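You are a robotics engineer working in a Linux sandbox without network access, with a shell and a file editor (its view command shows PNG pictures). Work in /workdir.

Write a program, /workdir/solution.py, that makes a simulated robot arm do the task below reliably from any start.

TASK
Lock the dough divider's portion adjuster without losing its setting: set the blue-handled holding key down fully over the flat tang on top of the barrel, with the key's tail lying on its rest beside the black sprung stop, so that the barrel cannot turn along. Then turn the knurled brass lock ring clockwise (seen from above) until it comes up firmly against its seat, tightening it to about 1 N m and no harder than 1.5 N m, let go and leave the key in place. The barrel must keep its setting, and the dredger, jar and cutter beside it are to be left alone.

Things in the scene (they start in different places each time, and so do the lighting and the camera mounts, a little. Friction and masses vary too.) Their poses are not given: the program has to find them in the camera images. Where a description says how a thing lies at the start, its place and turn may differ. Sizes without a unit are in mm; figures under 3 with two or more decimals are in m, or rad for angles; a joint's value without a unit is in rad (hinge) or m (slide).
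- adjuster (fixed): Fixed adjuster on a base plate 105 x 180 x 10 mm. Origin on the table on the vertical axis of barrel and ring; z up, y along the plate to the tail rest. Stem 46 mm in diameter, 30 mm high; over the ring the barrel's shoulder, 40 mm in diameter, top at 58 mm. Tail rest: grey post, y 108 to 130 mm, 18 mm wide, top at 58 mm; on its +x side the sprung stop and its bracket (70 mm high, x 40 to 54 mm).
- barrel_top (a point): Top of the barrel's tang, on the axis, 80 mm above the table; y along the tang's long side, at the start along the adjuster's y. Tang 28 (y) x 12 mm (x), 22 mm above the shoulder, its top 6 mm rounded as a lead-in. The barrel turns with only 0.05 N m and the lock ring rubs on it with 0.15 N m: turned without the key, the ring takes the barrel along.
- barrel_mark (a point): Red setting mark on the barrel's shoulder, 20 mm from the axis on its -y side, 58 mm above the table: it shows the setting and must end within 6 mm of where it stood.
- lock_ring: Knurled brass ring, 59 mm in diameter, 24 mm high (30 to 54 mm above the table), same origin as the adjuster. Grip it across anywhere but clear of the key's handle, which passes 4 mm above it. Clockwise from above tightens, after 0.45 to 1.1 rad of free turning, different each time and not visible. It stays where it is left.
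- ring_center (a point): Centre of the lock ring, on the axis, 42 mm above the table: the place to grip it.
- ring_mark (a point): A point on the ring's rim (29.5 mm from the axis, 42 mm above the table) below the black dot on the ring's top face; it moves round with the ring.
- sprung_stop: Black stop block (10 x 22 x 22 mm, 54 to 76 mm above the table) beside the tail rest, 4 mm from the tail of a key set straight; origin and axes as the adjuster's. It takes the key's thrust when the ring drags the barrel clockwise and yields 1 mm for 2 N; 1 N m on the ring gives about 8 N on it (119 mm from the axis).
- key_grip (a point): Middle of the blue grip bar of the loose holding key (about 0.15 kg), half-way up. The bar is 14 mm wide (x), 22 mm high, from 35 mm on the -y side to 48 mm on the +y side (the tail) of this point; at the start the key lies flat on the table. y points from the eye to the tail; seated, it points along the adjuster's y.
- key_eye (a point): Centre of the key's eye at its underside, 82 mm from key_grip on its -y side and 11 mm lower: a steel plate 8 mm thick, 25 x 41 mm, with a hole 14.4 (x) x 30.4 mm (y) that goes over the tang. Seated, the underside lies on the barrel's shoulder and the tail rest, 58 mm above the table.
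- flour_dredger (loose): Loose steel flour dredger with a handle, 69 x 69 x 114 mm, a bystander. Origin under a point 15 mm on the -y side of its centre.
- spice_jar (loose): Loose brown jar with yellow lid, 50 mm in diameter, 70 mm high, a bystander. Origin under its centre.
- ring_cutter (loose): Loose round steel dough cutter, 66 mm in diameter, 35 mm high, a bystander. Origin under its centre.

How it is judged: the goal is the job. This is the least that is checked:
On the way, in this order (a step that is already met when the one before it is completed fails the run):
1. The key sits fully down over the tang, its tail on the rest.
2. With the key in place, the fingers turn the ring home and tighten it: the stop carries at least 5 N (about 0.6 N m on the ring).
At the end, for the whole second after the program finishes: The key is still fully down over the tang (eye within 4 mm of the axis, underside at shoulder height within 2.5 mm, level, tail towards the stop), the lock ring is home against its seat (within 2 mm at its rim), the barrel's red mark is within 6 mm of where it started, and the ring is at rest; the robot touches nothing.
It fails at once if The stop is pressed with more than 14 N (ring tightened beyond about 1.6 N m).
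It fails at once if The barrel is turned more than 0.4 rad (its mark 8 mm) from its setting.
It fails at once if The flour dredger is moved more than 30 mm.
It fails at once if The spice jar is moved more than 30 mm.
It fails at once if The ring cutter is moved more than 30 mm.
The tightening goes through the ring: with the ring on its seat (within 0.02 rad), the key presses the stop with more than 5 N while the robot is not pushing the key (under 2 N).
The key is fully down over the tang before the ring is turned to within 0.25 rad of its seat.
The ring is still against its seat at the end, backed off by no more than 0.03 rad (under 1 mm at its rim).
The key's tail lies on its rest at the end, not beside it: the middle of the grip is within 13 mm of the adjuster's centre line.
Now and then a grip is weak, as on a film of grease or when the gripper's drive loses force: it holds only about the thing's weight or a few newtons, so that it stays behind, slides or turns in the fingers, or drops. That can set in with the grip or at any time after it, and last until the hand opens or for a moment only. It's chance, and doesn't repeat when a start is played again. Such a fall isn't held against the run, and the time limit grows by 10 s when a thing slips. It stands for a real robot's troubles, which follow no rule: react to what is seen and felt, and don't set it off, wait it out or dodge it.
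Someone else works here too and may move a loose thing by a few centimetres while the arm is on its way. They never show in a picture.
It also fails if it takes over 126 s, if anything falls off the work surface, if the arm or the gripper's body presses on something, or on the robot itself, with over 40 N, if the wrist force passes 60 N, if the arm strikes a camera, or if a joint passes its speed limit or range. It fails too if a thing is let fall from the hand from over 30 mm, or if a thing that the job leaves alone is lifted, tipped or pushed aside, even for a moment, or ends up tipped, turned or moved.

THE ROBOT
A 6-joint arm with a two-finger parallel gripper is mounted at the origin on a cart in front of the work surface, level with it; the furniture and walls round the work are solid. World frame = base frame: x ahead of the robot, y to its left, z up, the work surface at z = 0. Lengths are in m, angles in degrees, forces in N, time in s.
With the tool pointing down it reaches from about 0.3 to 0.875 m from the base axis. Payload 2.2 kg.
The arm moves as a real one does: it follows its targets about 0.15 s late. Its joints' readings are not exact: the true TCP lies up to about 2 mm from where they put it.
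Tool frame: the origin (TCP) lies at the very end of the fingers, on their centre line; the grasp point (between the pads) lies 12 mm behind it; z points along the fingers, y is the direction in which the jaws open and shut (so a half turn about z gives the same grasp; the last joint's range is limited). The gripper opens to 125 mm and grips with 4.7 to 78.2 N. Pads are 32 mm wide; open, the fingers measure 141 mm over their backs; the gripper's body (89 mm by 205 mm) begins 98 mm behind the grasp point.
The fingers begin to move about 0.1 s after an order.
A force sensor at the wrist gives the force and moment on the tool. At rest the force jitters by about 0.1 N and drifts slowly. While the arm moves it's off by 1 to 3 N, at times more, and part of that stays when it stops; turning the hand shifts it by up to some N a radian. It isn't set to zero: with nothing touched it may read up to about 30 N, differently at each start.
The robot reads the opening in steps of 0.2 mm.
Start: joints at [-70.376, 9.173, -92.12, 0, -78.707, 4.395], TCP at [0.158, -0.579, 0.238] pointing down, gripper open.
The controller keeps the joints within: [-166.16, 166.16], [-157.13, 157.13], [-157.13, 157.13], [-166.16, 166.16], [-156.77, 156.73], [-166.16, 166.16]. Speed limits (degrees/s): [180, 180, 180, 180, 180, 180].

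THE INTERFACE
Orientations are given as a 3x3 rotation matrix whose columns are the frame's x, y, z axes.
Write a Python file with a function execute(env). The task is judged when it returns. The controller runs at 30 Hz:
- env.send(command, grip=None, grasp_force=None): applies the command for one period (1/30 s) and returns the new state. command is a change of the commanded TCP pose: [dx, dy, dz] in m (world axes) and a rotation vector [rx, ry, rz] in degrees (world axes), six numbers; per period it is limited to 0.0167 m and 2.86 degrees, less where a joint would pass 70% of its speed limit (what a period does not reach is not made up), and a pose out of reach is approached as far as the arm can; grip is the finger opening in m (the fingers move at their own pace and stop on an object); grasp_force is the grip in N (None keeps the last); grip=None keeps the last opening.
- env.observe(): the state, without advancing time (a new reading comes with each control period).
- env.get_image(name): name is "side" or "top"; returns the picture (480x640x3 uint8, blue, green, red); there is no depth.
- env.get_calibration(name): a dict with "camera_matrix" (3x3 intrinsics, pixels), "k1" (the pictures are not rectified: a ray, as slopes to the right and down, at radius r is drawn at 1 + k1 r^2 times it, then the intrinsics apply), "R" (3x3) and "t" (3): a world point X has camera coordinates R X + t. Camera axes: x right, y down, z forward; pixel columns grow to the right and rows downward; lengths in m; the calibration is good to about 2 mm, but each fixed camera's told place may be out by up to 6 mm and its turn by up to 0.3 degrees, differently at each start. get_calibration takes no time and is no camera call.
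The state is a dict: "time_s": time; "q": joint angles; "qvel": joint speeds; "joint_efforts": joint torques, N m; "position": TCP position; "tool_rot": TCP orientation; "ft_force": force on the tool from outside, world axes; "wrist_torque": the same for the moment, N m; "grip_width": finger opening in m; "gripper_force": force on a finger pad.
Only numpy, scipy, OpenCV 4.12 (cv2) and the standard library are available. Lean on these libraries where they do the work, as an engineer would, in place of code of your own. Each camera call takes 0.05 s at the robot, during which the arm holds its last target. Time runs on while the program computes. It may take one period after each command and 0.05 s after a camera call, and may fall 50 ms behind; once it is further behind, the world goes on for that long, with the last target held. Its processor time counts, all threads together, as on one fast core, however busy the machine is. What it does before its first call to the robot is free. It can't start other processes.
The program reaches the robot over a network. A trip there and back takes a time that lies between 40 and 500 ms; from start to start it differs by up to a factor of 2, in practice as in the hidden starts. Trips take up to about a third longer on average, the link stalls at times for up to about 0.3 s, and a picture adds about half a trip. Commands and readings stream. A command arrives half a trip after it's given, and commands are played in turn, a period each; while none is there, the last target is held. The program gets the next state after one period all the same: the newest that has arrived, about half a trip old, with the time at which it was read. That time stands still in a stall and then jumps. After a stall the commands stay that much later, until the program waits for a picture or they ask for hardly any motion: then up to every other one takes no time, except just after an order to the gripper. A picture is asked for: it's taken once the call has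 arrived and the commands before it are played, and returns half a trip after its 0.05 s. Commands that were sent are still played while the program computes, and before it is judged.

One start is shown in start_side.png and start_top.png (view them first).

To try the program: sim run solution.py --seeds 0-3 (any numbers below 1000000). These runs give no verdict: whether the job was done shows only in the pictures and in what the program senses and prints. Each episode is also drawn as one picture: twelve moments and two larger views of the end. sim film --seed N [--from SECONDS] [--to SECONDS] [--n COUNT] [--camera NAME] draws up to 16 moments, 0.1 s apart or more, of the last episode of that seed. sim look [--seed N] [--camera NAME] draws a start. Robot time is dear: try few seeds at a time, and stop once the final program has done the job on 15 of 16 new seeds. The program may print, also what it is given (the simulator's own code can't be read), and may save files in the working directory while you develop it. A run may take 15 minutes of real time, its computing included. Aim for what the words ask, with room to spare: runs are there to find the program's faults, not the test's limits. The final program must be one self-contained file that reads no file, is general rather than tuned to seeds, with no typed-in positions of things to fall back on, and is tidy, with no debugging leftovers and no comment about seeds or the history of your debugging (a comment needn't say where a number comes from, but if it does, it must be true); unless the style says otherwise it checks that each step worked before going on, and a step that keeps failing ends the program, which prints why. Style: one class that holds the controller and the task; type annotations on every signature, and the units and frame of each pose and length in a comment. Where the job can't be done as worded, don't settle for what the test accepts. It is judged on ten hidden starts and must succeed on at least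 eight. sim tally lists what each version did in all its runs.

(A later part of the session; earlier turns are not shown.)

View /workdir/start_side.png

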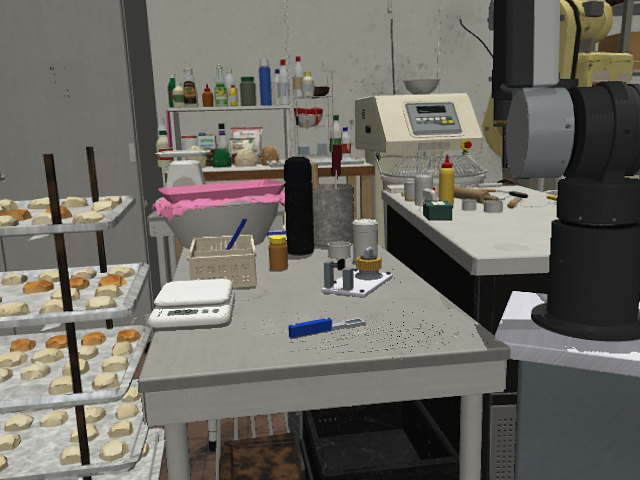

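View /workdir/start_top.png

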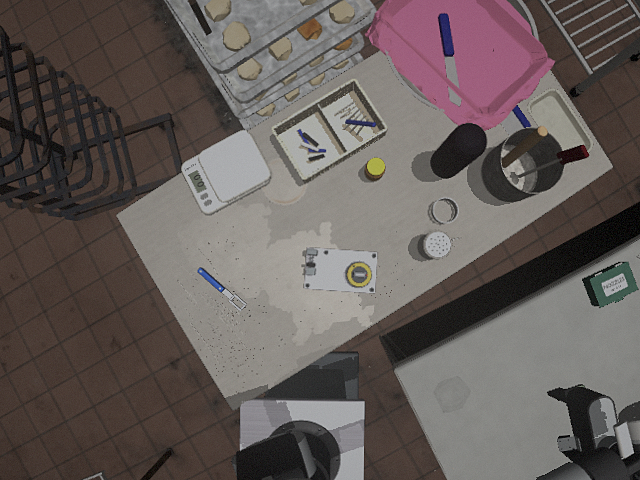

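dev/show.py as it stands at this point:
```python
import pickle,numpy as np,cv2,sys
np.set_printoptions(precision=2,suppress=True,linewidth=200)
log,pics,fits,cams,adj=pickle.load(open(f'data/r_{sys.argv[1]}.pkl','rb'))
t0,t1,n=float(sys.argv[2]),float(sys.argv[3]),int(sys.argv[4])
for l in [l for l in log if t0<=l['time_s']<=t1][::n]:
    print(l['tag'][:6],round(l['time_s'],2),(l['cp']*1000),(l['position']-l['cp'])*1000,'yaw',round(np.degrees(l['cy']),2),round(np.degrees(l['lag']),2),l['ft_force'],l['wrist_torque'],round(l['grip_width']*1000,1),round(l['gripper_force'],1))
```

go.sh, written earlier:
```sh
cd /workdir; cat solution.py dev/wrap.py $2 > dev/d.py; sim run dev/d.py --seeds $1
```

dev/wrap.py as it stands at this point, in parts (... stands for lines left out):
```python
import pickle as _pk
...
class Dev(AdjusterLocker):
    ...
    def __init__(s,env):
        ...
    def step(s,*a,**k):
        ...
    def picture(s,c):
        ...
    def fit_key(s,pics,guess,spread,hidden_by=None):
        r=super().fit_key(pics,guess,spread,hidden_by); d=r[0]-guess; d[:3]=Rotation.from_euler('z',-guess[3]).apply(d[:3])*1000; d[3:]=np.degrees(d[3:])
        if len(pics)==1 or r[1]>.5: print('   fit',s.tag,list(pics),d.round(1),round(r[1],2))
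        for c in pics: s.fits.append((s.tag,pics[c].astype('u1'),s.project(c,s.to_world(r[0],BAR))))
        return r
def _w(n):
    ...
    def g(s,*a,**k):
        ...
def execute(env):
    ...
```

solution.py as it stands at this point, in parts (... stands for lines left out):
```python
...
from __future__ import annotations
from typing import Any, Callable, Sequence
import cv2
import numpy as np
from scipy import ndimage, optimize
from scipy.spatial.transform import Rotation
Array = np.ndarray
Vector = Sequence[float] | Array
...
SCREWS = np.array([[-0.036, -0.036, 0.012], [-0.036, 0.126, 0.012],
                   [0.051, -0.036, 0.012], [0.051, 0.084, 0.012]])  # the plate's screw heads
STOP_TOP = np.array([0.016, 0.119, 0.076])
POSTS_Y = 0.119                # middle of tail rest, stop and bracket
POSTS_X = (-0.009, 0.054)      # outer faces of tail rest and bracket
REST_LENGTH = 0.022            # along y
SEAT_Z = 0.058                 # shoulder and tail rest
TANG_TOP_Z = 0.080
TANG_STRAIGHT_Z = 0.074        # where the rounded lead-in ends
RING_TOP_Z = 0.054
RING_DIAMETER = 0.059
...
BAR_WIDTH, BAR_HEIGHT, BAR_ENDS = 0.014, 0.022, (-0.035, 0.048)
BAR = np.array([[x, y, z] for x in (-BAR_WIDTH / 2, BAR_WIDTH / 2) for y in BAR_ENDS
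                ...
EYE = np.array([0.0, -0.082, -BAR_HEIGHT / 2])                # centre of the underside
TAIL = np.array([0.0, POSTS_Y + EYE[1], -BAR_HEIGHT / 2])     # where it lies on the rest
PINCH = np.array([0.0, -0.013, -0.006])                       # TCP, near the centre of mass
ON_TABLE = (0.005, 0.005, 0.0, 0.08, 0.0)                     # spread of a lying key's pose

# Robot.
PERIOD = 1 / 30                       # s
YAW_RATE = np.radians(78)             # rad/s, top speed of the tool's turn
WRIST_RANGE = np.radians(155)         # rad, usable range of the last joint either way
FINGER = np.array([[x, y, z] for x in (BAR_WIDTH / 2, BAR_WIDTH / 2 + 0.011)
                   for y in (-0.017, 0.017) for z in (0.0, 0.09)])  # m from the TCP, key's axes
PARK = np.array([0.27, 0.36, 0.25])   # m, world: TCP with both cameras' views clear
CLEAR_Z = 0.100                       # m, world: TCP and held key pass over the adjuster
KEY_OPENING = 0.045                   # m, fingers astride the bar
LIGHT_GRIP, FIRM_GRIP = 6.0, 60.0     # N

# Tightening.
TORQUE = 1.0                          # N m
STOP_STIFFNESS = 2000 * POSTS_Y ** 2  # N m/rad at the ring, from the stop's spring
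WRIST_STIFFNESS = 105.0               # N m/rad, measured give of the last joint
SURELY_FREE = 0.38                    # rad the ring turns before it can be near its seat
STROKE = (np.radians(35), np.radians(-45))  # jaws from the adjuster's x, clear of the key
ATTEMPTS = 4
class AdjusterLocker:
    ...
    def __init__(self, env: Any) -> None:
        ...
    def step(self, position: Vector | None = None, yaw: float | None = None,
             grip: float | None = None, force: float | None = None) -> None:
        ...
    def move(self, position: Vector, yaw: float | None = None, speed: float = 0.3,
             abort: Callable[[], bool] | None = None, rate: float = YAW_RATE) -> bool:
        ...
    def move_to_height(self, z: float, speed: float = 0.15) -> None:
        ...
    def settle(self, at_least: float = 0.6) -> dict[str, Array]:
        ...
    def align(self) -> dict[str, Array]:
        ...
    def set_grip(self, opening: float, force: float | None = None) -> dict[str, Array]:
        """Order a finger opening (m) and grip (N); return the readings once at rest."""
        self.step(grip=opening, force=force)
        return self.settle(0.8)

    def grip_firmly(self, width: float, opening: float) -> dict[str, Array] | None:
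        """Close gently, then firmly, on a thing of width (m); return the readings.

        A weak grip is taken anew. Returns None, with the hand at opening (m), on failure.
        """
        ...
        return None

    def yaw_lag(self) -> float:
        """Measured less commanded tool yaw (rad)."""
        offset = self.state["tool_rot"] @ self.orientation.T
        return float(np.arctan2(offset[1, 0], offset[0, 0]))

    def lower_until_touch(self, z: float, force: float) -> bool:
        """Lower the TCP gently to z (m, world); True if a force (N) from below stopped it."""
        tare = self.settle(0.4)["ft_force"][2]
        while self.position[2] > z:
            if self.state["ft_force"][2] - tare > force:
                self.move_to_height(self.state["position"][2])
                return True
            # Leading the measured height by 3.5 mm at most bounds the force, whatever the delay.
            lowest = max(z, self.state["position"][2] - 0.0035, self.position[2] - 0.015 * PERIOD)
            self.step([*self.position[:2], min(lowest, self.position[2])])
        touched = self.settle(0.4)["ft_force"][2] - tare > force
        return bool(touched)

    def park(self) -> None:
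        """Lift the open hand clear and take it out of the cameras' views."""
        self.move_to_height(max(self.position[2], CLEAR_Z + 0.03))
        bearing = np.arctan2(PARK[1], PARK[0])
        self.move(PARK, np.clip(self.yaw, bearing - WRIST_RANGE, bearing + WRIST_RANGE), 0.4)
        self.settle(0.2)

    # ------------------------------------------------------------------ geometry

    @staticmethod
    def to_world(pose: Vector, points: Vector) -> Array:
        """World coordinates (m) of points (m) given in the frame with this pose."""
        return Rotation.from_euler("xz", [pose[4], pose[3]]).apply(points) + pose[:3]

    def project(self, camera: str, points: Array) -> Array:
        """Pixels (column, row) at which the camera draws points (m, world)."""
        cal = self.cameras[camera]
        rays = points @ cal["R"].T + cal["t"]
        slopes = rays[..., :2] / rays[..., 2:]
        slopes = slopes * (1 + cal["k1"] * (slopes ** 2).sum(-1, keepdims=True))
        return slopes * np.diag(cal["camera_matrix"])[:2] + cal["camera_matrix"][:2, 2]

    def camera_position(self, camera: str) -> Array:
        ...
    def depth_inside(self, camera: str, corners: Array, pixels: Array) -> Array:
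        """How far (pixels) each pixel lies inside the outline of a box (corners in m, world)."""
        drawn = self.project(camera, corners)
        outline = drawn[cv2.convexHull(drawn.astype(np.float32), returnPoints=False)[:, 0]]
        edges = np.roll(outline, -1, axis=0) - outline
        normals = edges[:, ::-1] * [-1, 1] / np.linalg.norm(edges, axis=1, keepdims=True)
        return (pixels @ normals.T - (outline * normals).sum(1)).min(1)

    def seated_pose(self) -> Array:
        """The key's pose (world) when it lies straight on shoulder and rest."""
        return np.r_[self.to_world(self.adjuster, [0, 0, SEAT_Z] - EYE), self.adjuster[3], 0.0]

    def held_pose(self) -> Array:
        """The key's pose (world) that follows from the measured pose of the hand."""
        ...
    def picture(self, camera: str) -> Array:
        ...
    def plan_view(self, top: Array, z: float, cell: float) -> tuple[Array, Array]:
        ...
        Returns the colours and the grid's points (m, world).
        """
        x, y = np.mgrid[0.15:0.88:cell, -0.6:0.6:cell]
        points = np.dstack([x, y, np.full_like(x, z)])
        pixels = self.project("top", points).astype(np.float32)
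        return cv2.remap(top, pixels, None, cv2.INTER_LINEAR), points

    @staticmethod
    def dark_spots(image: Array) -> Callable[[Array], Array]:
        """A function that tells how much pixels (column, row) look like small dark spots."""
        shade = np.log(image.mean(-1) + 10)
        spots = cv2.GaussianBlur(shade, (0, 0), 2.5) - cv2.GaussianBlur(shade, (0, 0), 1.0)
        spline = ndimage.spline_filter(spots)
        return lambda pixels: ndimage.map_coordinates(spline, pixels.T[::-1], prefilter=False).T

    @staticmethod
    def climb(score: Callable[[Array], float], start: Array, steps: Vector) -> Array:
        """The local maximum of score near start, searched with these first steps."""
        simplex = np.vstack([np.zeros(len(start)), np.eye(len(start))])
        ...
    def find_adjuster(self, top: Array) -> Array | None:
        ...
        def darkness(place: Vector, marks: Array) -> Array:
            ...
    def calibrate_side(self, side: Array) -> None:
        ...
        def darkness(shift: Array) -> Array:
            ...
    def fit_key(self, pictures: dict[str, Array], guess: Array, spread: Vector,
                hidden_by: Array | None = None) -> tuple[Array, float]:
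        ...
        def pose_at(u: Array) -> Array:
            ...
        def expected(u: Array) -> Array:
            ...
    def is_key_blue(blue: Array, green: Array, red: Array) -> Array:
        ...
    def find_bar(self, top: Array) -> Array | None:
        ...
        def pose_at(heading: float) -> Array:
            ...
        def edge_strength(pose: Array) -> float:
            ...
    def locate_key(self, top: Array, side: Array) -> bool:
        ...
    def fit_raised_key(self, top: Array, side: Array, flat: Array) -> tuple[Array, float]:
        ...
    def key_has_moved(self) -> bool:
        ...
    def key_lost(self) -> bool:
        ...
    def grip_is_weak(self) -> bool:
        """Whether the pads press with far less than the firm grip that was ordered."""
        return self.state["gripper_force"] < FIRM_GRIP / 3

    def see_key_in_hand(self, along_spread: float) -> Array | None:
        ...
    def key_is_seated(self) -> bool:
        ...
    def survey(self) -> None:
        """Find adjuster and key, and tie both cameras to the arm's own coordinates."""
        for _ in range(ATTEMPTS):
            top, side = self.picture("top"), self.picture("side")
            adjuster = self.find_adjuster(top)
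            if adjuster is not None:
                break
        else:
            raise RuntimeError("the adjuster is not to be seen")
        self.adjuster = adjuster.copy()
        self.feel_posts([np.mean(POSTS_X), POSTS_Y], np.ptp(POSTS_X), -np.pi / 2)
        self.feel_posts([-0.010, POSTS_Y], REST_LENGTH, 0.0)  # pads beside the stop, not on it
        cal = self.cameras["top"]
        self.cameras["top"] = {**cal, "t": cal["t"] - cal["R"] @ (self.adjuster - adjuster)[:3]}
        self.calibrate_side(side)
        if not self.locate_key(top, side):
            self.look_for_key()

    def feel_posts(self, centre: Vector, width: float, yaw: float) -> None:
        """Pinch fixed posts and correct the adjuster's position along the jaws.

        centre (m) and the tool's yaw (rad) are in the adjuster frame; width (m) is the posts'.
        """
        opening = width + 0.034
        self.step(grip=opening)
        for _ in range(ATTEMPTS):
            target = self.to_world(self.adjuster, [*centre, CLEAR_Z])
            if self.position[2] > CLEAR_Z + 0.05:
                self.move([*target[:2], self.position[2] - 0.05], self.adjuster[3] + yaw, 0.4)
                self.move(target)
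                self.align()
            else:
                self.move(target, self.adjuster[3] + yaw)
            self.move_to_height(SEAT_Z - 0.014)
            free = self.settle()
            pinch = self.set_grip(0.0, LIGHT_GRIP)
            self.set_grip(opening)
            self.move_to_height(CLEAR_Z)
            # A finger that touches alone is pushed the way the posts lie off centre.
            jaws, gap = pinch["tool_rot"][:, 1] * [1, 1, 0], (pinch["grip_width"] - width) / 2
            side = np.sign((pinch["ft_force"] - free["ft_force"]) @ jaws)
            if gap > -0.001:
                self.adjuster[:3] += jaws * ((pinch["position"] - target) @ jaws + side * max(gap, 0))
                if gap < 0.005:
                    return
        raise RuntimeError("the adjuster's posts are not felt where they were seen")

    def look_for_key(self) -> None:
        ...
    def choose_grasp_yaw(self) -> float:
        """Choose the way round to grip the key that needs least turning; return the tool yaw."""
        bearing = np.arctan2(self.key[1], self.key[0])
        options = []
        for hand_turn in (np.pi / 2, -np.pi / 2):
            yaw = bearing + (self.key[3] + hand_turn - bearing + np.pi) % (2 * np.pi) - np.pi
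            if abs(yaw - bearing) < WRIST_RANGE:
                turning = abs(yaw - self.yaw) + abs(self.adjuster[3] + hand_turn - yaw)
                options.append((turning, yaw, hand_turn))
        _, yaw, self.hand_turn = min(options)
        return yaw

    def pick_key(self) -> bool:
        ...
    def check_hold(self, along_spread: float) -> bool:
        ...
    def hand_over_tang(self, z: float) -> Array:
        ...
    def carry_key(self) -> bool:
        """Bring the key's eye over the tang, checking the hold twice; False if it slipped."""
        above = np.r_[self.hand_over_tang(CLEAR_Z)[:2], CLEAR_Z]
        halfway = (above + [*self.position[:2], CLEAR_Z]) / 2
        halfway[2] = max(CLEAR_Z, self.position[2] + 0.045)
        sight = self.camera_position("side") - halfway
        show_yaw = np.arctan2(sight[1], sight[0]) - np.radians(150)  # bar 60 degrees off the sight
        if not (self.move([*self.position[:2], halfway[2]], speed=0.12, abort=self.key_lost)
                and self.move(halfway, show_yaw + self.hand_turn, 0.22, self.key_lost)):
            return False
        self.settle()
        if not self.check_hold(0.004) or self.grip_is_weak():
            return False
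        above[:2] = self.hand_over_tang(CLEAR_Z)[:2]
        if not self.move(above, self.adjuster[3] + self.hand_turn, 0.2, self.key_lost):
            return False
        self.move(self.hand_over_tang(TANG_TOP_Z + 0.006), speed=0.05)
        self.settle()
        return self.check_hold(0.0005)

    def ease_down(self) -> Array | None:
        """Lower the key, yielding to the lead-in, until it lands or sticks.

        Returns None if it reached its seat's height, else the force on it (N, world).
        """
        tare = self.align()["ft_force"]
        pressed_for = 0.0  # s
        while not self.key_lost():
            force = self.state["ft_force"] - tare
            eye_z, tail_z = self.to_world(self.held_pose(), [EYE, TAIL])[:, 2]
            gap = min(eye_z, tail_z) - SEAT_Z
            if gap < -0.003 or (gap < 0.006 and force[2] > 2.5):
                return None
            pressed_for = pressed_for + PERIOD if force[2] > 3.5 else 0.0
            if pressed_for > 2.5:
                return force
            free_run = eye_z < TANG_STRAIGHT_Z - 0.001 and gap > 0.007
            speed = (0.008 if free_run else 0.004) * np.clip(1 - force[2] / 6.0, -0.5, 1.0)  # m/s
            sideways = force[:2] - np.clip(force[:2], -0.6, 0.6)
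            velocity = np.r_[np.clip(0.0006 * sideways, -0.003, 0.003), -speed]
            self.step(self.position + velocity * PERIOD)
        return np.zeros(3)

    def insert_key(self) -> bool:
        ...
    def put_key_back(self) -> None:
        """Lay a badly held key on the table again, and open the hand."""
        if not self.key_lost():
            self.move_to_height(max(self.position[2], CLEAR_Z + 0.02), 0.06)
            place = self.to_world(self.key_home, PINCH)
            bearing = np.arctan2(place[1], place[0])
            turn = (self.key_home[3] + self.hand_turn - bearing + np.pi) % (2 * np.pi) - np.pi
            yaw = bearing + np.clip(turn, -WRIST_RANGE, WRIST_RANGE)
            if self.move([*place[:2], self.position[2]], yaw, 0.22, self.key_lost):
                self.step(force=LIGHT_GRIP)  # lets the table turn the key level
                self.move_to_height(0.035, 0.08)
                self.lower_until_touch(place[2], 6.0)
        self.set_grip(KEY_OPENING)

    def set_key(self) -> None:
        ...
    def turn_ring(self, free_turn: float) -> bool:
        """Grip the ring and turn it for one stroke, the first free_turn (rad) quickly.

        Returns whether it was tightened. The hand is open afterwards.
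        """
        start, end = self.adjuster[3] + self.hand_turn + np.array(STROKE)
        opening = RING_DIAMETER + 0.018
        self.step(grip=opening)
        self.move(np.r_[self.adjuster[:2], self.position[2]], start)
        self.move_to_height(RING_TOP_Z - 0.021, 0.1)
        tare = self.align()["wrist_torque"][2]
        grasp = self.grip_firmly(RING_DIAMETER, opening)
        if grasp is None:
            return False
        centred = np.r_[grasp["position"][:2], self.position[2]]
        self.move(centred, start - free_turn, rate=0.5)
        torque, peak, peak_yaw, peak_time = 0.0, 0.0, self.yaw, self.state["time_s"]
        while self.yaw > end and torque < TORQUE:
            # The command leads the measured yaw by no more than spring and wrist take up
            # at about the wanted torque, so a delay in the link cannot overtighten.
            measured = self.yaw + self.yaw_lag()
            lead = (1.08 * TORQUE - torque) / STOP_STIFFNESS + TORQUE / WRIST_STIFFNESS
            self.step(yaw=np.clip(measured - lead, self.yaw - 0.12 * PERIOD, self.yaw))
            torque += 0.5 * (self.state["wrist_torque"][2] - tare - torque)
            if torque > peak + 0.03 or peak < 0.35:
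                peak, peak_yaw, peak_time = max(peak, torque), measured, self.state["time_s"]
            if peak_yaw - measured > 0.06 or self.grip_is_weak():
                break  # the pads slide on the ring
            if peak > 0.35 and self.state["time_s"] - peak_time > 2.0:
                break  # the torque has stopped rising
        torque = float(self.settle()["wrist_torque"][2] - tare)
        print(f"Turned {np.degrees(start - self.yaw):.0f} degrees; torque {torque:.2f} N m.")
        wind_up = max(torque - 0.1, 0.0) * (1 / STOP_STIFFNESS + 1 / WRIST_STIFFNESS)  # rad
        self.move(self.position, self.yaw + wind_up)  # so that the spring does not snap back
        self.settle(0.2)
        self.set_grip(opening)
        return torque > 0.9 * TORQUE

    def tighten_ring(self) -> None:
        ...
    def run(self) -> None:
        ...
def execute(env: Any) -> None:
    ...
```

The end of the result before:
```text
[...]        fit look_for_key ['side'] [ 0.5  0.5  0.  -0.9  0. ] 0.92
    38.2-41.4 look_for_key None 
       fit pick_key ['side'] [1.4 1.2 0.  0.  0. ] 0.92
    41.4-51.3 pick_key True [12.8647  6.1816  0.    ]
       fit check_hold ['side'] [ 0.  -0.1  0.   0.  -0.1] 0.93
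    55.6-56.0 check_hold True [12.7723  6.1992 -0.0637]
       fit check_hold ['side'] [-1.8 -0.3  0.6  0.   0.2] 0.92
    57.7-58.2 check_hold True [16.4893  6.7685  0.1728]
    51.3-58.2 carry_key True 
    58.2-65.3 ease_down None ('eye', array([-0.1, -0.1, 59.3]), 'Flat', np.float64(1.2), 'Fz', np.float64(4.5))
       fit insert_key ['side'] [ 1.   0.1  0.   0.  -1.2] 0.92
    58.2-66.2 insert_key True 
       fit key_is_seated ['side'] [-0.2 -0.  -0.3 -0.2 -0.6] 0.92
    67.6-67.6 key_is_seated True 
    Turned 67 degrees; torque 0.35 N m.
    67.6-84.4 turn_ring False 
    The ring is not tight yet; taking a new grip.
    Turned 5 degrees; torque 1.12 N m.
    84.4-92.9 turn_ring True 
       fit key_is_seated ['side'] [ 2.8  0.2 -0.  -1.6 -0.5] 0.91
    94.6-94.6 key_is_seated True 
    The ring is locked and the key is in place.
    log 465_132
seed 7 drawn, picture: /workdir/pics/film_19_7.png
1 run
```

```bash
cd /workdir; python3 dev/show.py 437_61 51 59 6 | cut -c8-; echo; python3 dev/show.py 465_132 58 66 6| cut -c8-; sim film --seed 6 --from 29.4 --to 31.2 --n 12 --camera side
```

View /workdir/pics/film_18_6.png

```text
51.0 [446.49   7.78  90.72] [-0.16 -0.09 -0.21] yaw -97.53 -0.0 [ 2.81 -8.43 -2.76] [-0.54 -0.11 -0.37] 13.8 60.0
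51.2 [446.49   7.78  90.72] [-0.2  -0.18 -0.29] yaw -97.53 0.0 [ 2.72 -8.71 -3.07] [-0.55 -0.11 -0.36] 13.8 60.0
51.4 [446.49   7.78  90.59] [-0.2  -0.19 -0.15] yaw -97.53 0.01 [ 2.72 -8.4  -3.01] [-0.54 -0.1  -0.36] 13.8 60.0
51.6 [446.49   7.78  89.79] [-0.2  -0.2   0.64] yaw -97.53 0.0 [ 2.75 -8.43 -3.  ] [-0.55 -0.1  -0.36] 13.8 60.0
51.8 [446.49   7.78  88.99] [-0.2  -0.19  1.39] yaw -97.53 0.01 [ 2.32 -8.58 -3.16] [-0.54 -0.09 -0.36] 13.8 60.0
52.0 [446.49   7.78  88.19] [-0.3  -0.19  1.36] yaw -97.53 0.01 [ 2.49 -8.62 -3.02] [-0.54 -0.09 -0.36] 13.8 60.0
52.2 [446.49   7.78  87.41] [-0.2  -0.17  1.43] yaw -97.53 0.0 [ 2.66 -8.49 -3.03] [-0.54 -0.09 -0.37] 13.8 60.0
52.4 [446.49   7.78  86.61] [-0.2  -0.18  1.43] yaw -97.53 0.0 [ 2.67 -8.55 -3.07] [-0.55 -0.09 -0.36] 13.8 60.0
52.6 [446.49   7.78  85.82] [-0.17 -0.19  1.46] yaw -97.53 0.0 [ 2.39 -8.65 -3.32] [-0.56 -0.1  -0.36] 13.8 60.0
52.8 [446.49   7.78  85.02] [-0.17 -0.19  1.48] yaw -97.53 0.01 [ 2.65 -8.49 -2.95] [-0.56 -0.1  -0.36] 13.8 60.0
53.0 [446.49   7.78  84.22] [-0.16 -0.19  1.48] yaw -97.53 0.0 [ 2.38 -8.57 -3.27] [-0.57 -0.1  -0.36] 13.8 60.0
53.2 [446.49   7.78  83.43] [-0.16 -0.19  1.47] yaw -97.53 0.01 [ 2.76 -8.72 -3.06] [-0.55 -0.1  -0.36] 13.8 60.0
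53.4 [446.49   7.78  82.65] [-0.16 -0.19  1.46] yaw -97.53 0.01 [ 2.78 -8.68 -2.84] [-0.54 -0.11 -0.36] 13.8 60.0
53.6 [446.49   7.78  81.87] [-0.19 -0.19  1.42] yaw -97.53 0.0 [ 2.42 -8.35 -2.61] [-0.54 -0.11 -0.37] 13.8 60.0
53.8 [446.49   7.78  81.11] [-0.18 -0.21  1.41] yaw -97.53 0.01 [ 2.82 -8.69 -2.74] [-0.54 -0.1  -0.36] 13.8 60.0
54.0 [446.49   7.78  80.33] [-0.18 -0.19  1.42] yaw -97.53 0.01 [ 2.64 -8.67 -2.88] [-0.54 -0.12 -0.36] 13.8 60.0
54.2 [446.49   7.78  79.56] [-0.19 -0.24  1.43] yaw -97.53 0.01 [ 2.74 -8.5  -2.76] [-0.59 -0.1  -0.36] 13.8 60.0
54.4 [446.49   7.78  78.83] [-0.19 -0.37  1.41] yaw -97.53 0.01 [ 2.77 -9.31 -2.23] [-0.79 -0.08 -0.36] 13.8 60.0
54.6 [446.49   7.74  78.15] [-0.2  -0.47  1.35] yaw -97.53 0.01 [  2.46 -10.06  -2.39] [-0.97 -0.06 -0.36] 13.8 60.0
54.8 [446.49   7.61  77.46] [-0.25 -0.44  1.28] yaw -97.53 0.01 [  2.43 -10.6   -2.07] [-1.19 -0.03 -0.35] 13.8 60.0
55.0 [446.49   7.42  76.79] [-0.19 -0.26  1.42] yaw -97.53 0.01 [  2.19 -11.19  -0.52] [-1.41  0.09 -0.37] 13.8 60.0
55.19 [446.47   7.14  76.35] [-0.12 -0.16  1.1 ] yaw -97.53 0.05 [  2.72 -12.68  -2.9 ] [-1.68 -0.12 -0.33] 13.8 60.0
55.4 [446.47   6.69  75.64] [-0.31  0.3   1.3 ] yaw -97.53 0.04 [  2.18 -13.4   -2.14] [-1.93  0.01 -0.34] 13.8 60.0
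55.59 [446.46   6.15  75.  ] [-0.38  0.83  1.26] yaw -97.53 0.05 [  2.34 -13.73  -1.59] [-2.    0.05 -0.34] 13.8 60.0
55.8 [446.46   5.66  73.81] [-0.39  1.24  1.63] yaw -97.53 0.02 [  2.15 -12.92  -2.14] [-1.73  0.07 -0.35] 13.8 60.0
56.0 [446.45   5.32  72.46] [-0.19  1.54  2.32] yaw -97.53 -0.01 [  2.08 -11.17  -2.65] [-1.25  0.04 -0.37] 13.8 60.0
56.2 [446.45   5.18  70.96] [0.11 1.59 2.84] yaw -97.53 -0.03 [ 2.46 -9.21 -2.88] [-0.67 -0.07 -0.36] 13.8 60.0
56.4 [446.45   5.18  69.38] [-0.13  1.12  3.04] yaw -97.53 -0.05 [ 2.49 -8.42 -2.89] [-0.55 -0.1  -0.35] 13.8 60.0
56.6 [446.45   5.18  67.81] [-0.15  0.34  3.21] yaw -97.53 -0.02 [ 2.59 -8.21 -2.77] [-0.55 -0.11 -0.36] 13.8 60.0
56.8 [446.45   5.18  66.39] [-0.19  0.06  3.07] yaw -97.53 -0.01 [ 2.87 -8.7  -2.71] [-0.56 -0.11 -0.35] 13.8 60.0
57.0 [446.45   5.18  65.62] [-0.18 -0.03  2.29] yaw -97.53 -0.0 [ 2.87 -8.5  -2.71] [-0.54 -0.11 -0.36] 13.8 60.0
57.2 [446.45   5.18  64.83] [-0.24 -0.08  1.59] yaw -97.53 0.0 [ 2.58 -8.68 -3.29] [-0.54 -0.1  -0.36] 13.8 60.0
57.4 [446.45   5.18  64.03] [-0.17 -0.1   1.54] yaw -97.53 0.0 [ 2.62 -8.59 -2.98] [-0.55 -0.1  -0.36] 13.8 60.0
57.6 [446.45   5.18  63.25] [-0.17 -0.08  1.54] yaw -97.53 0.01 [ 2.66 -8.45 -3.1 ] [-0.53 -0.11 -0.36] 13.8 60.0
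57.8 [446.45   5.18  62.46] [-0.22 -0.09  1.48] yaw -97.53 0.0 [ 2.68 -8.62 -2.86] [-0.54 -0.11 -0.35] 13.8 60.0
58.0 [446.45   5.18  61.67] [-0.18 -0.1   1.5 ] yaw -97.53 0.0 [ 2.84 -8.56 -3.02] [-0.54 -0.12 -0.35] 13.8 60.0
58.2 [446.45   5.18  60.95] [-0.07 -0.11  1.73] yaw -97.53 0.02 [ 1.93 -8.73  0.13] [-0.45  0.04 -0.33] 13.8 60.0
58.4 [446.45   5.18  61.82] [ 0.1  -0.13  0.84] yaw -97.53 0.04 [-0.01 -8.13  6.57] [-0.34  0.51 -0.32] 13.8 60.0
58.6 [446.45   5.18  62.68] [ 0.29 -0.16 -0.03] yaw -97.53 0.05 [-1.11 -7.92 10.69] [-0.22  0.78 -0.3 ] 13.8 60.0

58.17 [476.17 -68.4   90.71] [-0.14  0.04 -0.15] yaw -99.11 -0.0 [ 2.09 -7.97 -0.59] [-0.17 -0.05 -0.03] 13.8 30.4
58.37 [476.17 -68.4   90.71] [-0.2  -0.01 -0.23] yaw -99.11 -0.01 [ 2.35 -7.99 -0.6 ] [-0.18 -0.05 -0.03] 13.8 30.4
58.57 [476.17 -68.4   90.71] [-0.19 -0.02 -0.26] yaw -99.11 -0.01 [ 2.21 -7.93 -0.58] [-0.18 -0.05 -0.02] 13.8 30.4
58.77 [476.17 -68.4   90.71] [-0.2  -0.01 -0.26] yaw -99.11 -0.01 [ 2.11 -7.78 -0.63] [-0.18 -0.04 -0.03] 13.8 30.4
58.97 [476.17 -68.4   89.91] [-0.19 -0.03  0.54] yaw -99.11 -0.01 [ 2.14 -7.84 -0.8 ] [-0.16 -0.05 -0.02] 13.8 30.4
59.17 [476.17 -68.4   89.11] [-0.1  -0.02  1.31] yaw -99.11 -0.01 [ 2.17 -7.83 -0.77] [-0.17 -0.05 -0.03] 13.8 30.4
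59.37 [476.17 -68.4   88.32] [-0.31 -0.01  1.19] yaw -99.11 -0.01 [ 2.05 -7.92 -0.55] [-0.17 -0.05 -0.03] 13.8 30.4
59.57 [476.17 -68.4   87.52] [-0.19 -0.01  1.27] yaw -99.11 -0.01 [ 1.97 -7.96 -0.17] [-0.18 -0.05 -0.03] 13.8 30.4
59.77 [476.17 -68.4   86.75] [-0.2  -0.    1.25] yaw -99.11 -0.01 [ 2.34 -7.97 -0.59] [-0.17 -0.05 -0.03] 13.8 30.4
59.97 [476.17 -68.4   85.97] [-0.18 -0.01  1.26] yaw -99.11 -0.01 [ 2.2  -7.88 -0.67] [-0.18 -0.05 -0.02] 13.8 30.4
60.17 [476.17 -68.4   85.18] [-0.17 -0.03  1.28] yaw -99.11 -0.01 [ 2.33 -8.25 -0.44] [-0.19 -0.04 -0.03] 13.8 30.4
60.37 [476.17 -68.4   84.38] [-0.15 -0.01  1.31] yaw -99.11 -0.01 [ 2.07 -7.67 -0.72] [-0.18 -0.05 -0.02] 13.8 30.4
60.57 [476.17 -68.4   83.59] [-0.18 -0.02  1.29] yaw -99.11 -0.01 [ 2.61 -8.02 -0.91] [-0.18 -0.05 -0.03] 13.8 30.4
60.77 [476.17 -68.4   82.79] [-0.16 -0.02  1.3 ] yaw -99.11 -0.01 [ 2.28 -7.6  -0.44] [-0.18 -0.06 -0.04] 13.8 30.4
60.97 [476.17 -68.4   82.  ] [-0.14 -0.01  1.33] yaw -99.11 -0.01 [ 2.34 -7.9  -0.38] [-0.15 -0.05 -0.03] 13.8 30.4
61.17 [476.17 -68.4   81.25] [-0.04  0.13  1.34] yaw -99.11 -0.02 [ 2.21 -7.25 -0.13] [-0.05 -0.07 -0.04] 13.8 30.4
61.37 [476.17 -68.39  80.5 ] [-0.04  0.14  1.25] yaw -99.11 -0.01 [ 2.3  -7.46 -0.08] [-0.04 -0.1  -0.03] 13.8 30.4
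61.57 [476.17 -68.38  79.77] [-0.07  0.12  1.2 ] yaw -99.11 -0.01 [ 2.74 -7.38 -0.03] [-0.06 -0.11 -0.02] 13.8 30.4
61.77 [476.17 -68.38  79.02] [-0.19  0.11  1.16] yaw -99.11 -0.01 [ 2.48 -7.4  -0.34] [-0.06 -0.09 -0.02] 13.8 30.4
61.97 [476.17 -68.38  78.27] [-0.24  0.13  1.17] yaw -99.11 -0.01 [ 2.55 -7.31 -0.14] [-0.07 -0.07 -0.02] 13.8 30.4
62.17 [476.17 -68.37  77.52] [-0.28  0.1   1.14] yaw -99.11 -0.01 [ 2.27 -7.37 -0.07] [-0.07 -0.06 -0.03] 13.8 30.4
62.37 [476.17 -68.37  76.77] [-0.25  0.06  1.17] yaw -99.11 -0.02 [ 2.25 -7.42 -0.24] [-0.08 -0.04 -0.03] 13.8 30.4
62.57 [476.17 -68.36  75.76] [-0.21  0.09  1.44] yaw -99.11 -0.02 [ 2.37 -7.6  -0.13] [-0.09 -0.03 -0.03] 13.8 30.4
62.77 [476.17 -68.36  74.27] [-0.19  0.08  2.19] yaw -99.11 -0.02 [ 2.18 -7.38 -0.17] [-0.09 -0.03 -0.04] 13.8 30.4
62.97 [476.17 -68.36  72.77] [-0.1   0.06  2.59] yaw -99.11 -0.01 [ 2.15 -7.56  0.19] [-0.11 -0.06 -0.03] 13.8 30.4
63.17 [476.17 -68.35  71.82] [0.44 0.12 2.59] yaw -99.11 -0.01 [ 2.25 -6.71  2.78] [ 0.13 -0.05 -0.01] 13.8 30.4
63.37 [476.17 -68.28  70.94] [-0.01 -0.02  1.44] yaw -99.11 -0.02 [ 3.   -6.87  2.62] [ 0.11 -0.2  -0.03] 13.8 30.4
63.57 [476.18 -68.24  70.37] [-0.03 -0.43  1.47] yaw -99.11 0.01 [ 2.14 -7.47  3.48] [-0.09  0.   -0.05] 13.8 30.4
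63.76 [476.18 -68.24  69.25] [-1.15 -0.39  0.76] yaw -99.11 0.01 [ 2.54 -7.72 -0.32] [-0.17 -0.03 -0.04] 13.8 30.4
63.97 [476.18 -68.24  67.75] [-0.71 -0.38  1.98] yaw -99.11 0.02 [ 1.8  -7.79 -0.16] [-0.16 -0.01 -0.02] 13.8 30.4
64.17 [476.18 -68.24  66.64] [-0.09 -0.41  2.32] yaw -99.11 0.0 [ 2.48 -8.08 -0.46] [-0.16 -0.02 -0.03] 13.8 30.4
64.37 [476.18 -68.24  65.87] [-0.14 -0.32  1.53] yaw -99.11 -0.02 [ 2.36 -7.92 -0.24] [-0.16 -0.05 -0.03] 13.8 30.4
64.57 [476.18 -68.24  65.1 ] [-0.19 -0.04  1.24] yaw -99.11 -0.0 [ 2.18 -7.93 -0.01] [-0.17 -0.05 -0.02] 13.8 30.4
64.77 [476.18 -68.24  64.37] [-0.15  0.05  1.22] yaw -99.11 0.01 [ 2.3  -7.93 -0.23] [-0.17 -0.04 -0.03] 13.8 30.4
64.97 [476.18 -68.24  63.62] [-0.16  0.05  1.2 ] yaw -99.11 0.0 [ 2.34 -8.13  0.01] [-0.19 -0.05 -0.04] 13.8 30.4
65.17 [476.18 -68.24  62.89] [-0.14  0.04  1.2 ] yaw -99.11 0.0 [ 2.16 -8.19  0.21] [-0.18 -0.05 -0.02] 13.8 30.4
65.37 [476.18 -68.24  62.36] [-0.07  0.04  1.42] yaw -99.11 0.01 [ 1.35 -7.68  3.61] [-0.1   0.19 -0.02] 13.8 30.4
65.57 [476.18 -68.24  63.24] [ 0.09  0.01 -0.29] yaw -99.11 0.01 [ 1.83 -8.36  3.46] [-0.18  0.13 -0.01] 13.8 30.4
picture: /workdir/pics/part_0_6.png
```

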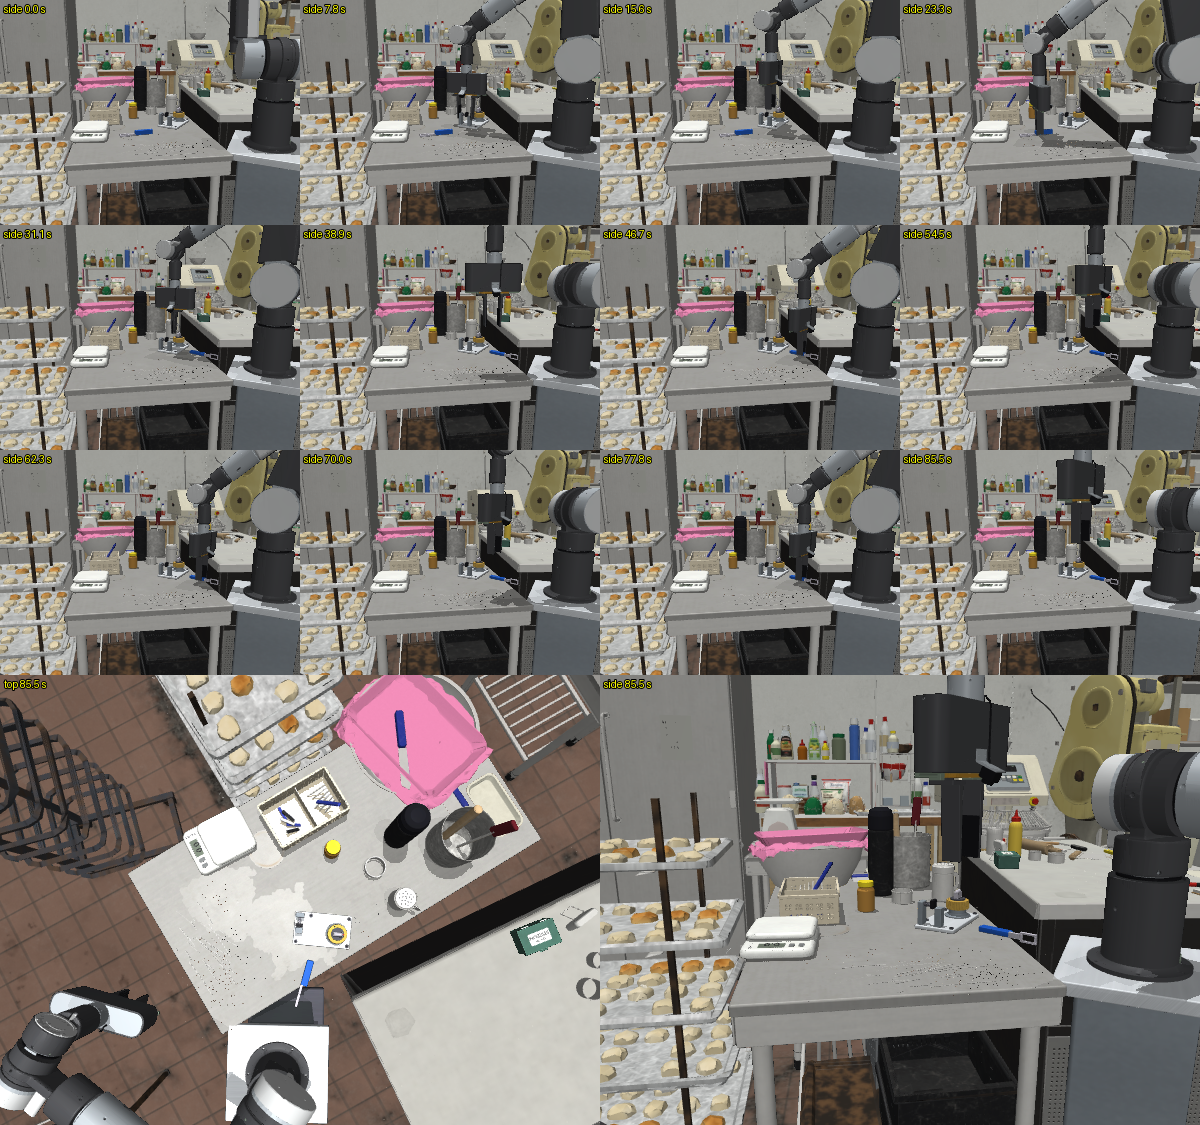

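```bash
cd /workdir; python3 - <<'E'
s=open('solution.py').read()
def rep(a,b):
    global s
    assert s.count(a)==1,a
    s=s.replace(a,b)
rep("""        self.step(grip=opening, force=force)
        return self.settle(0.8)
""","""        self.step(grip=opening, force=force)
        deadline = self.state["time_s"] + 1.5
        while self.state["time_s"] < deadline and abs(self.state["grip_width"] - opening) > 0.002:
            if force is not None and self.state["gripper_force"] > 0.8 * force:
                break
            self.step()
        return self.settle(0.25)
""")
rep("with far less than the firm grip","with clearly less than the firm grip")
rep("< FIRM_GRIP / 3","< 0.8 * FIRM_GRIP")
rep("np.radians(155) ","np.radians(160) ")
rep("""    def lower_until_touch""","""    @staticmethod
    def reachable_yaw(position: Vector, yaw: Any) -> Any:
        \"\"\"The nearest tool yaw (rad) that the last joint allows at position (m, world).\"\"\"
        bearing = np.arctan2(position[1], position[0])
        return np.clip(yaw, bearing - WRIST_RANGE, bearing + WRIST_RANGE)

    def lower_until_touch""")
s=s.replace("yaw: Any) -> Any:","yaw: float) -> float:").replace("return np.clip(yaw, bearing - WRIST_RANGE, bearing + WRIST_RANGE)","return float(np.clip(yaw, bearing - WRIST_RANGE, bearing + WRIST_RANGE))")
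rep("""        bearing = np.arctan2(PARK[1], PARK[0])
        self.move(PARK, np.clip(self.yaw, bearing - WRIST_RANGE, bearing + WRIST_RANGE), 0.4)
""","""        self.move(PARK, self.reachable_yaw(PARK, self.yaw), 0.4)
""")
rep("""        start, end = self.adjuster[3] + self.hand_turn + np.array(STROKE)
""","""        start, end = (self.reachable_yaw(self.adjuster, self.adjuster[3] + self.hand_turn + angle)
                      for angle in STROKE)
""")
rep("""            bearing = np.arctan2(place[1], place[0])
            turn = (self.key_home[3] + self.hand_turn - bearing + np.pi) % (2 * np.pi) - np.pi
            yaw = bearing + np.clip(turn, -WRIST_RANGE, WRIST_RANGE)
""","""            yaw = self.reachable_yaw(place, self.gripping_yaw(self.key_home, self.hand_turn))
""")
rep("""        bearing = np.arctan2(self.key[1], self.key[0])
        options = []
        for hand_turn in (np.pi / 2, -np.pi / 2):
            yaw = bearing + (self.key[3] + hand_turn - bearing + np.pi) % (2 * np.pi) - np.pi
            if abs(yaw - bearing) < WRIST_RANGE:
""","""        options = []
        for hand_turn in (np.pi / 2, -np.pi / 2):
            yaw = self.gripping_yaw(self.key, hand_turn)
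            if self.reachable_yaw(self.to_world(self.key, PINCH), yaw) == yaw:
""")
rep("""    def seated_pose""","""    @staticmethod
    def gripping_yaw(key: Array, hand_turn: float) -> float:
        \"\"\"Tool yaw (rad) at hand_turn (rad) to a key's pose (world), in the wrist's own turn.\"\"\"
        bearing = np.arctan2(key[1], key[0])
        return float(bearing + (key[3] + hand_turn - bearing + np.pi) % (2 * np.pi) - np.pi)

    def seated_pose""")
rep("""            target = self.to_world(self.adjuster, [*centre, CLEAR_Z])
            if self.position[2] > CLEAR_Z + 0.05:
                self.move([*target[:2], self.position[2] - 0.05], self.adjuster[3] + yaw, 0.4)
                self.move(target)
                self.align()
            else:
                self.move(target, self.adjuster[3] + yaw)
""","""            target = self.to_world(self.adjuster, [*centre, CLEAR_Z])
            self.move(target, self.adjuster[3] + yaw)
""")
rep("""        self.feel_posts([np.mean(POSTS_X), POSTS_Y], np.ptp(POSTS_X), -np.pi / 2)
""","""        posts = [np.mean(POSTS_X), POSTS_Y]
        self.move(self.to_world(adjuster, [*posts, TRAVEL_Z]), adjuster[3] - np.pi / 2, 0.4)
        self.move_to_height(CLEAR_Z, 0.25)
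        self.align()
        self.feel_posts(posts, np.ptp(POSTS_X), -np.pi / 2)
""")
rep("CLEAR_Z = 0.100 ","TRAVEL_Z = 0.190                      # m, world: TCP passes over the bystanders\nCLEAR_Z = 0.100 ")
a=s.index("        above = np.r_[self.hand_over_tang(CLEAR_Z)"); b=s.index("        if not self.move(above, self.adjuster[3] + self.hand_turn")
s=s[:a]+'''        # The first check is made halfway, but beyond the plate: a key let fall there lies flat.
        halfway = (self.hand_over_tang(CLEAR_Z) + self.position) / 2
        along = self.to_world(self.adjuster, [0, 1, 0]) - self.adjuster[:3]
        halfway += along * max(0.0, 0.22 - (halfway - self.adjuster[:3]) @ along)
        halfway[2] = max(CLEAR_Z, self.position[2] + 0.045)
        sight = self.camera_position("side") - halfway
        show_yaw = np.arctan2(sight[1], sight[0]) - np.radians(150)  # bar 60 degrees off the sight
        if not (self.move([*self.position[:2], halfway[2]], speed=0.12, abort=self.key_lost)
                and self.move(halfway, show_yaw + self.hand_turn, 0.22, self.key_lost)):
            return False
        self.settle(0.3)
        if not self.check_hold(0.004) or self.grip_is_weak():
            return False
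        above = np.r_[self.hand_over_tang(CLEAR_Z)[:2], CLEAR_Z]
'''+s[b:]
rep("""            free_run = eye_z < TANG_STRAIGHT_Z - 0.001 and gap > 0.007
            speed = (0.008 if free_run else 0.004) * np.clip(1 - force[2] / 6.0, -0.5, 1.0)  # m/s
""","""            speed = 0.003 if gap < 0.007 else 0.008 if eye_z < TANG_STRAIGHT_Z else 0.004  # m/s
            speed *= np.clip(1 - force[2] / 6.0, -0.5, 1.0)
""")
open('solution.py','w').write(s)
w=open('dev/wrap.py').read()
w=w.replace("        for c in pics: s.fits","        for c in pics if len(pics)==1 and len(s.fits)<25 else []: s.fits").replace("if len(pics)==1 or r[1]>.5: print","if (len(pics)==1 and s.tag not in('survey','pick_key')) or (r[1]>.5 and s.tag!='survey'): print")
w=w.replace("        n='%d_%d'","        print('weak',[(l['tag'],round(l['time_s'],1),round(l['gripper_force'],1)) for a,l in zip(d.log,d.log[1:]) if a['gripper_force']>59 and 0<l['gripper_force']<59 ])\n        n='%d_%d'")
open('dev/wrap.py','w').write(w)
E
cat > dev/i4.py <<'E'

_ed=Dev.insert_key
def _e(s):
    if not getattr(s,'c1',0):
        s.c1=1; s.move(s.position+s.to_world(s.adjuster,[0,.007,-.004])-s.adjuster[:3]); s.settle(); s.set_grip(.02); s.set_grip(0.); return False
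    return _ed(s)
Dev.insert_key=_e
E
sh dev/go.sh 8 dev/i4.py; sh dev/go.sh 9-12
```

```text
seed 8: ran (101.32 s, 0.58 s of it while the program computed)
  peaks (forces smoothed over 0.04 s; joint_speed as a share of its limit): {'wrist_N': 12.24, 'joint_speed': 0.55}; upsets: ['holding_key was moved 16 mm at 17.2 s']
  printed:
    6.0-10.5 feel_posts None [2.5416 0.4449]
    10.5-16.0 feel_posts None [-0.2115  1.2065]
    0.0-16.0 survey None (array([ 0.4225, -0.1325,  0.    ,  0.1736,  0.    ]), array([0.4597, 0.1969, 0.011 , 0.3869, 0.    ]))
       fit pick_key ['side'] [10.9  7.   0.   0.5  0. ] 0.71
    The key has moved; looking again.
       fit look_for_key ['top'] [ 0.9  1.8  0.  -0.1  0. ] 0.79
       fit look_for_key ['top', 'side'] [-1.6 -0.2  0.4  0.   1.8] 0.75
       fit look_for_key ['top', 'side'] [ -0.4   2.3 -14.6   0.    1.7] 0.75
       fit look_for_key ['top', 'side'] [  1.    4.  -23.2   2.   13.7] 0.76
       fit look_for_key ['side'] [-2.5 -2.1  0.   0.1  0. ] 0.85
    18.3-21.2 look_for_key None 
       fit pick_key ['side'] [-2.5 -1.3  0.   0.5  0. ] 0.74
    16.0-30.9 pick_key True [12.9488  6.1852  0.    ]
       fit check_hold ['side'] [ 0.  -1.9 -0.4  0.   0.2] 0.93
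    34.3-34.8 check_hold True [11.0693  5.7478  0.1946]
       fit check_hold ['side'] [ 0.1 -0.  -0.5  0.  -0.4] 0.83
    37.2-37.7 check_hold True [11.0663  5.2967 -0.1989]
    30.9-37.7 carry_key True 
    The key slipped or would not go on; taking it anew.
    41.3-49.8 put_key_back None 
       fit key_is_seated ['side'] [0. 0. 0. 0. 0.] 0.0
    50.8-50.8 key_is_seated False 
       fit look_for_key ['top'] [1.1 1.9 0.  0.3 0. ] 0.78
       fit look_for_key ['top', 'side'] [-1.5 -0.2  0.4  0.2  2.1] 0.75
       fit look_for_key ['top', 'side'] [ -0.3   2.3 -14.8   0.2   1.7] 0.75
       fit look_for_key ['top', 'side'] [  1.1   4.1 -23.3   2.1  14. ] 0.75
       fit look_for_key ['side'] [-2.4 -2.5  0.  -0.   0. ] 0.85
    50.8-53.5 look_for_key None 
       fit pick_key ['side'] [-2.5 -1.3  0.   0.3  0. ] 0.73
    53.5-63.0 pick_key True [12.9632  6.1941  0.    ]
       fit check_hold ['side'] [-0.  -2.  -0.5  0.   0.3] 0.92
    66.4-66.9 check_hold True [10.9679  5.7159  0.2576]
       fit check_hold ['side'] [ 0.2  0.  -0.7  0.  -0.1] 0.8
    69.3-69.8 check_hold True [10.9712  4.9713  0.1932]
    63.0-69.8 carry_key True 
    69.8-77.5 ease_down None ('eye', array([-0.2, -1.1, 56.2]), 'Flat', np.float64(2.9), 'Fz', np.float64(2.9))
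       fit insert_key ['side'] [ 0.2 -0.  -0.1  0.  -0.3] 0.84
    69.8-78.4 insert_key True 
       fit key_is_seated ['side'] [-0.1 -0.  -0.9 -0.3 -0.4] 0.84
    80.0-80.0 key_is_seated True 
    Turned 43 degrees; torque 1.18 N m.
    80.0-93.3 turn_ring True 
       fit key_is_seated ['side'] [ 2.9  0.  -0.7 -1.5  0.5] 0.82
    95.1-95.1 key_is_seated True 
    The ring is locked and the key is in place.
    weak [('', 39.1, 1.6), ('put_key_back', 44.3, 5.9), ('turn_ring', 92.5, 0.4)]
    log 422_132
seed 8 drawn, picture: /workdir/pics/film_20_8.png
1 run
seed 9: ran (72.78 s, 0.41 s of it while the program computed)
  peaks (forces smoothed over 0.04 s; joint_speed as a share of its limit): {'wrist_N': 12.37, 'joint_speed': 0.55}; upsets: ['holding_key was moved 22 mm at 18.5 s']
  printed:
    6.7-11.5 feel_posts None [-5.9808 -0.9979]
    11.5-17.2 feel_posts None [ 0.2317 -1.3816]
    0.0-17.2 survey None (array([ 0.5536, -0.0982,  0.    ,  0.1655,  0.    ]), array([0.4451, 0.2225, 0.011 , 0.3   , 0.    ]))
    The key has moved; looking again.
       fit look_for_key ['top'] [0.5 2.1 0.  0.1 0. ] 0.78
       fit look_for_key ['top', 'side'] [-0.9 -0.4 -0.8  0.4  0.5] 0.79
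       fit look_for_key ['top', 'side'] [ -0.    3.3 -18.5  -0.1  -5.2] 0.8
       fit look_for_key ['top', 'side'] [  1.4   8.5 -40.1  -0.8 -15.7] 0.78
       fit look_for_key ['side'] [-1.8  0.8  0.   0.   0. ] 0.86
    19.6-22.7 look_for_key None 
       fit pick_key ['side'] [-2.   1.   0.  -0.2  0. ] 0.87
    17.2-32.8 pick_key True [12.9115  6.2291  0.    ]
       fit check_hold ['side'] [-0.  -1.7  0.2  0.  -2. ] 0.93
    35.9-36.5 check_hold True [11.2124  6.4199 -1.9988]
       fit check_hold ['side'] [ 0.8  0.  -0.7  0.   3.1] 0.87
    39.0-39.6 check_hold True [11.234   5.709   1.0932]
    32.8-39.6 carry_key True 
    39.6-46.2 ease_down None ('eye', array([-0.2, -0.8, 56.1]), 'Flat', np.float64(2.4), 'Fz', np.float64(3.2))
       fit insert_key ['side'] [ 0.6  0.  -0.2  0.  -0.7] 0.88
    39.6-47.2 insert_key True 
       fit key_is_seated ['side'] [ 0.2 -0.  -0.2 -0.6 -0.6] 0.89
    48.8-48.8 key_is_seated True 
    Turned 49 degrees; torque 1.04 N m.
    48.8-64.4 turn_ring True 
       fit key_is_seated ['side'] [ 2.5  0.   0.4 -1.8 -1.4] 0.9
    66.3-66.3 key_is_seated True 
    The ring is locked and the key is in place.
    weak [('turn_ring', 63.7, 0.9)]
    log 553_98
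seed 10: ran (66.35 s, 0.22 s of it while the program computed)
  peaks (forces smoothed over 0.04 s; joint_speed as a share of its limit): {'wrist_N': 9.72, 'joint_speed': 0.52}
  printed:
    6.3-10.5 feel_posts None [ 1.4944 -0.3222]
    10.5-16.4 feel_posts None [-0.6925 -3.2483]
    0.0-16.4 survey None (array([ 0.5267, -0.1343,  0.    , -0.2126,  0.    ]), array([0.4175, 0.1839, 0.011 , 0.5364, 0.    ]))
       fit pick_key ['side'] [-0.2  3.   0.   0.6  0. ] 0.82
    16.4-24.8 pick_key True [12.888   6.2514  0.    ]
       fit check_hold ['side'] [ 0.1  0.4 -0.5  0.  -0.4] 0.93
    28.1-28.7 check_hold True [13.2717  5.7559 -0.4137]
       fit check_hold ['side'] [-0.  -0.   0.2  0.   0.1] 0.93
    31.1-31.7 check_hold True [13.2567  6.0016 -0.3523]
    24.8-31.7 carry_key True 
    31.7-38.8 ease_down None ('eye', array([ 0.1, -0. , 58.5]), 'Flat', np.float64(0.9), 'Fz', np.float64(2.8))
       fit insert_key ['side'] [ 0.1  0.  -0.3  0.   0.1] 0.92
    31.7-39.7 insert_key True 
       fit key_is_seated ['side'] [ 0.4  0.  -0.1 -0.3 -0.7] 0.91
    41.2-41.2 key_is_seated True 
    Turned 55 degrees; torque 1.06 N m.
    41.2-58.2 turn_ring True 
       fit key_is_seated ['side'] [ 2.3  0.2 -0.2 -1.2 -0.1] 0.92
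    60.0-60.0 key_is_seated True 
    The ring is locked and the key is in place.
    weak [('turn_ring', 57.4, 2.1)]
    log 526_134
seed 11: ran (69.32 s, 0.36 s of it while the program computed)
  peaks (forces smoothed over 0.04 s; joint_speed as a share of its limit): {'wrist_N': 17.12, 'joint_speed': 0.45}
  printed:
    6.9-11.4 feel_posts None [ 8.4743 -2.4524]
    11.4-17.1 feel_posts None [0.8825 3.0647]
    0.0-17.1 survey None (array([ 0.589 , -0.213 ,  0.    , -0.2813,  0.    ]), array([0.5051, 0.2134, 0.011 , 2.8245, 0.    ]))
       fit pick_key ['side'] [-2.1  2.6  0.  -1.   0. ] 0.89
    17.1-25.5 pick_key True [13.4038  5.9871  0.    ]
       fit check_hold ['side'] [ 0.   0.3  0.9  0.  -0.2] 0.89
    31.2-31.6 check_hold True [13.7487  6.9346 -0.2007]
       fit check_hold ['side'] [ 0.2  0.  -0.6  0.  -0.2] 0.92
    34.2-34.6 check_hold True [13.7951  6.3823 -0.4395]
    25.5-34.6 carry_key True 
    34.6-41.3 ease_down None ('eye', array([ 0.1,  0.3, 59.2]), 'Flat', np.float64(0.5), 'Fz', np.float64(2.9))
       fit insert_key ['side'] [ 0.2  0.  -0.1  0.   0.1] 0.91
    34.6-42.1 insert_key True 
       fit key_is_seated ['side'] [ 1.9  0.1 -0.3  0.7  0.7] 0.91
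    43.8-43.8 key_is_seated True 
    Turned 70 degrees; torque 1.02 N m.
    43.8-61.3 turn_ring True 
       fit key_is_seated ['side'] [ 2.9  0.3 -0.  -0.6  0.8] 0.91
    63.0-63.0 key_is_seated True 
    The ring is locked and the key is in place.
    weak [('', 42.5, 1.5), ('turn_ring', 60.2, 19.1)]
    log 589_213
seed 12: ran (64.79 s, 0.37 s of it while the program computed)
  peaks (forces smoothed over 0.04 s; joint_speed as a share of its limit): {'wrist_N': 13.42, 'joint_speed': 0.51}
  printed:
    6.3-10.3 feel_posts None [ 0.9084 -0.1813]
    10.3-15.9 feel_posts None [-0.9372 -4.773 ]
    0.0-15.9 survey None (array([ 0.4354, -0.0254,  0.    , -0.1974,  0.    ]), array([ 0.5363,  0.3287,  0.011 , -0.1502,  0.    ]))
       fit pick_key ['side'] [-2.8  1.5  0.   0.4  0. ] 0.93
    15.9-24.5 pick_key True [13.0903  6.2988  0.    ]
       fit check_hold ['side'] [ 0.  -0.8 -5.1  0.  -1.8] 0.92
    27.4-27.9 check_hold True [12.3067  1.1597 -1.8036]
       fit check_hold ['side'] [ 0.   0.   1.   0.  -0.3] 0.91
    30.1-30.6 check_hold True [12.3201  2.1209 -2.1251]
    24.5-30.6 carry_key True 
    30.6-37.5 ease_down None ('eye', array([ 0. , -0.2, 62.4]), 'Flat', np.float64(1.0), 'Fz', np.float64(2.9))
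       fit insert_key ['side'] [ 0.2  0.  -0.1  0.   0.1] 0.93
    30.6-38.4 insert_key True 
       fit key_is_seated ['side'] [ 0.6 -0.  -0.2 -0.3 -0.6] 0.92
    39.9-39.9 key_is_seated True 
    Turned 62 degrees; torque 1.02 N m.
    39.9-57.2 turn_ring True 
       fit key_is_seated ['side'] [ 2.9  0.2 -0.3 -1.1 -0.2] 0.92
    59.0-59.0 key_is_seated True 
    The ring is locked and the key is in place.
    weak [('carry_key', 27.1, 44.9)]
    log 435_25
seed 9 drawn, picture: /workdir/pics/film_24_9.png
seed 10 drawn, picture: /workdir/pics/film_24_10.png
seed 11 drawn, picture: /workdir/pics/film_24_11.png
seed 12 drawn, picture: /workdir/pics/film_24_12.png
4 run
```

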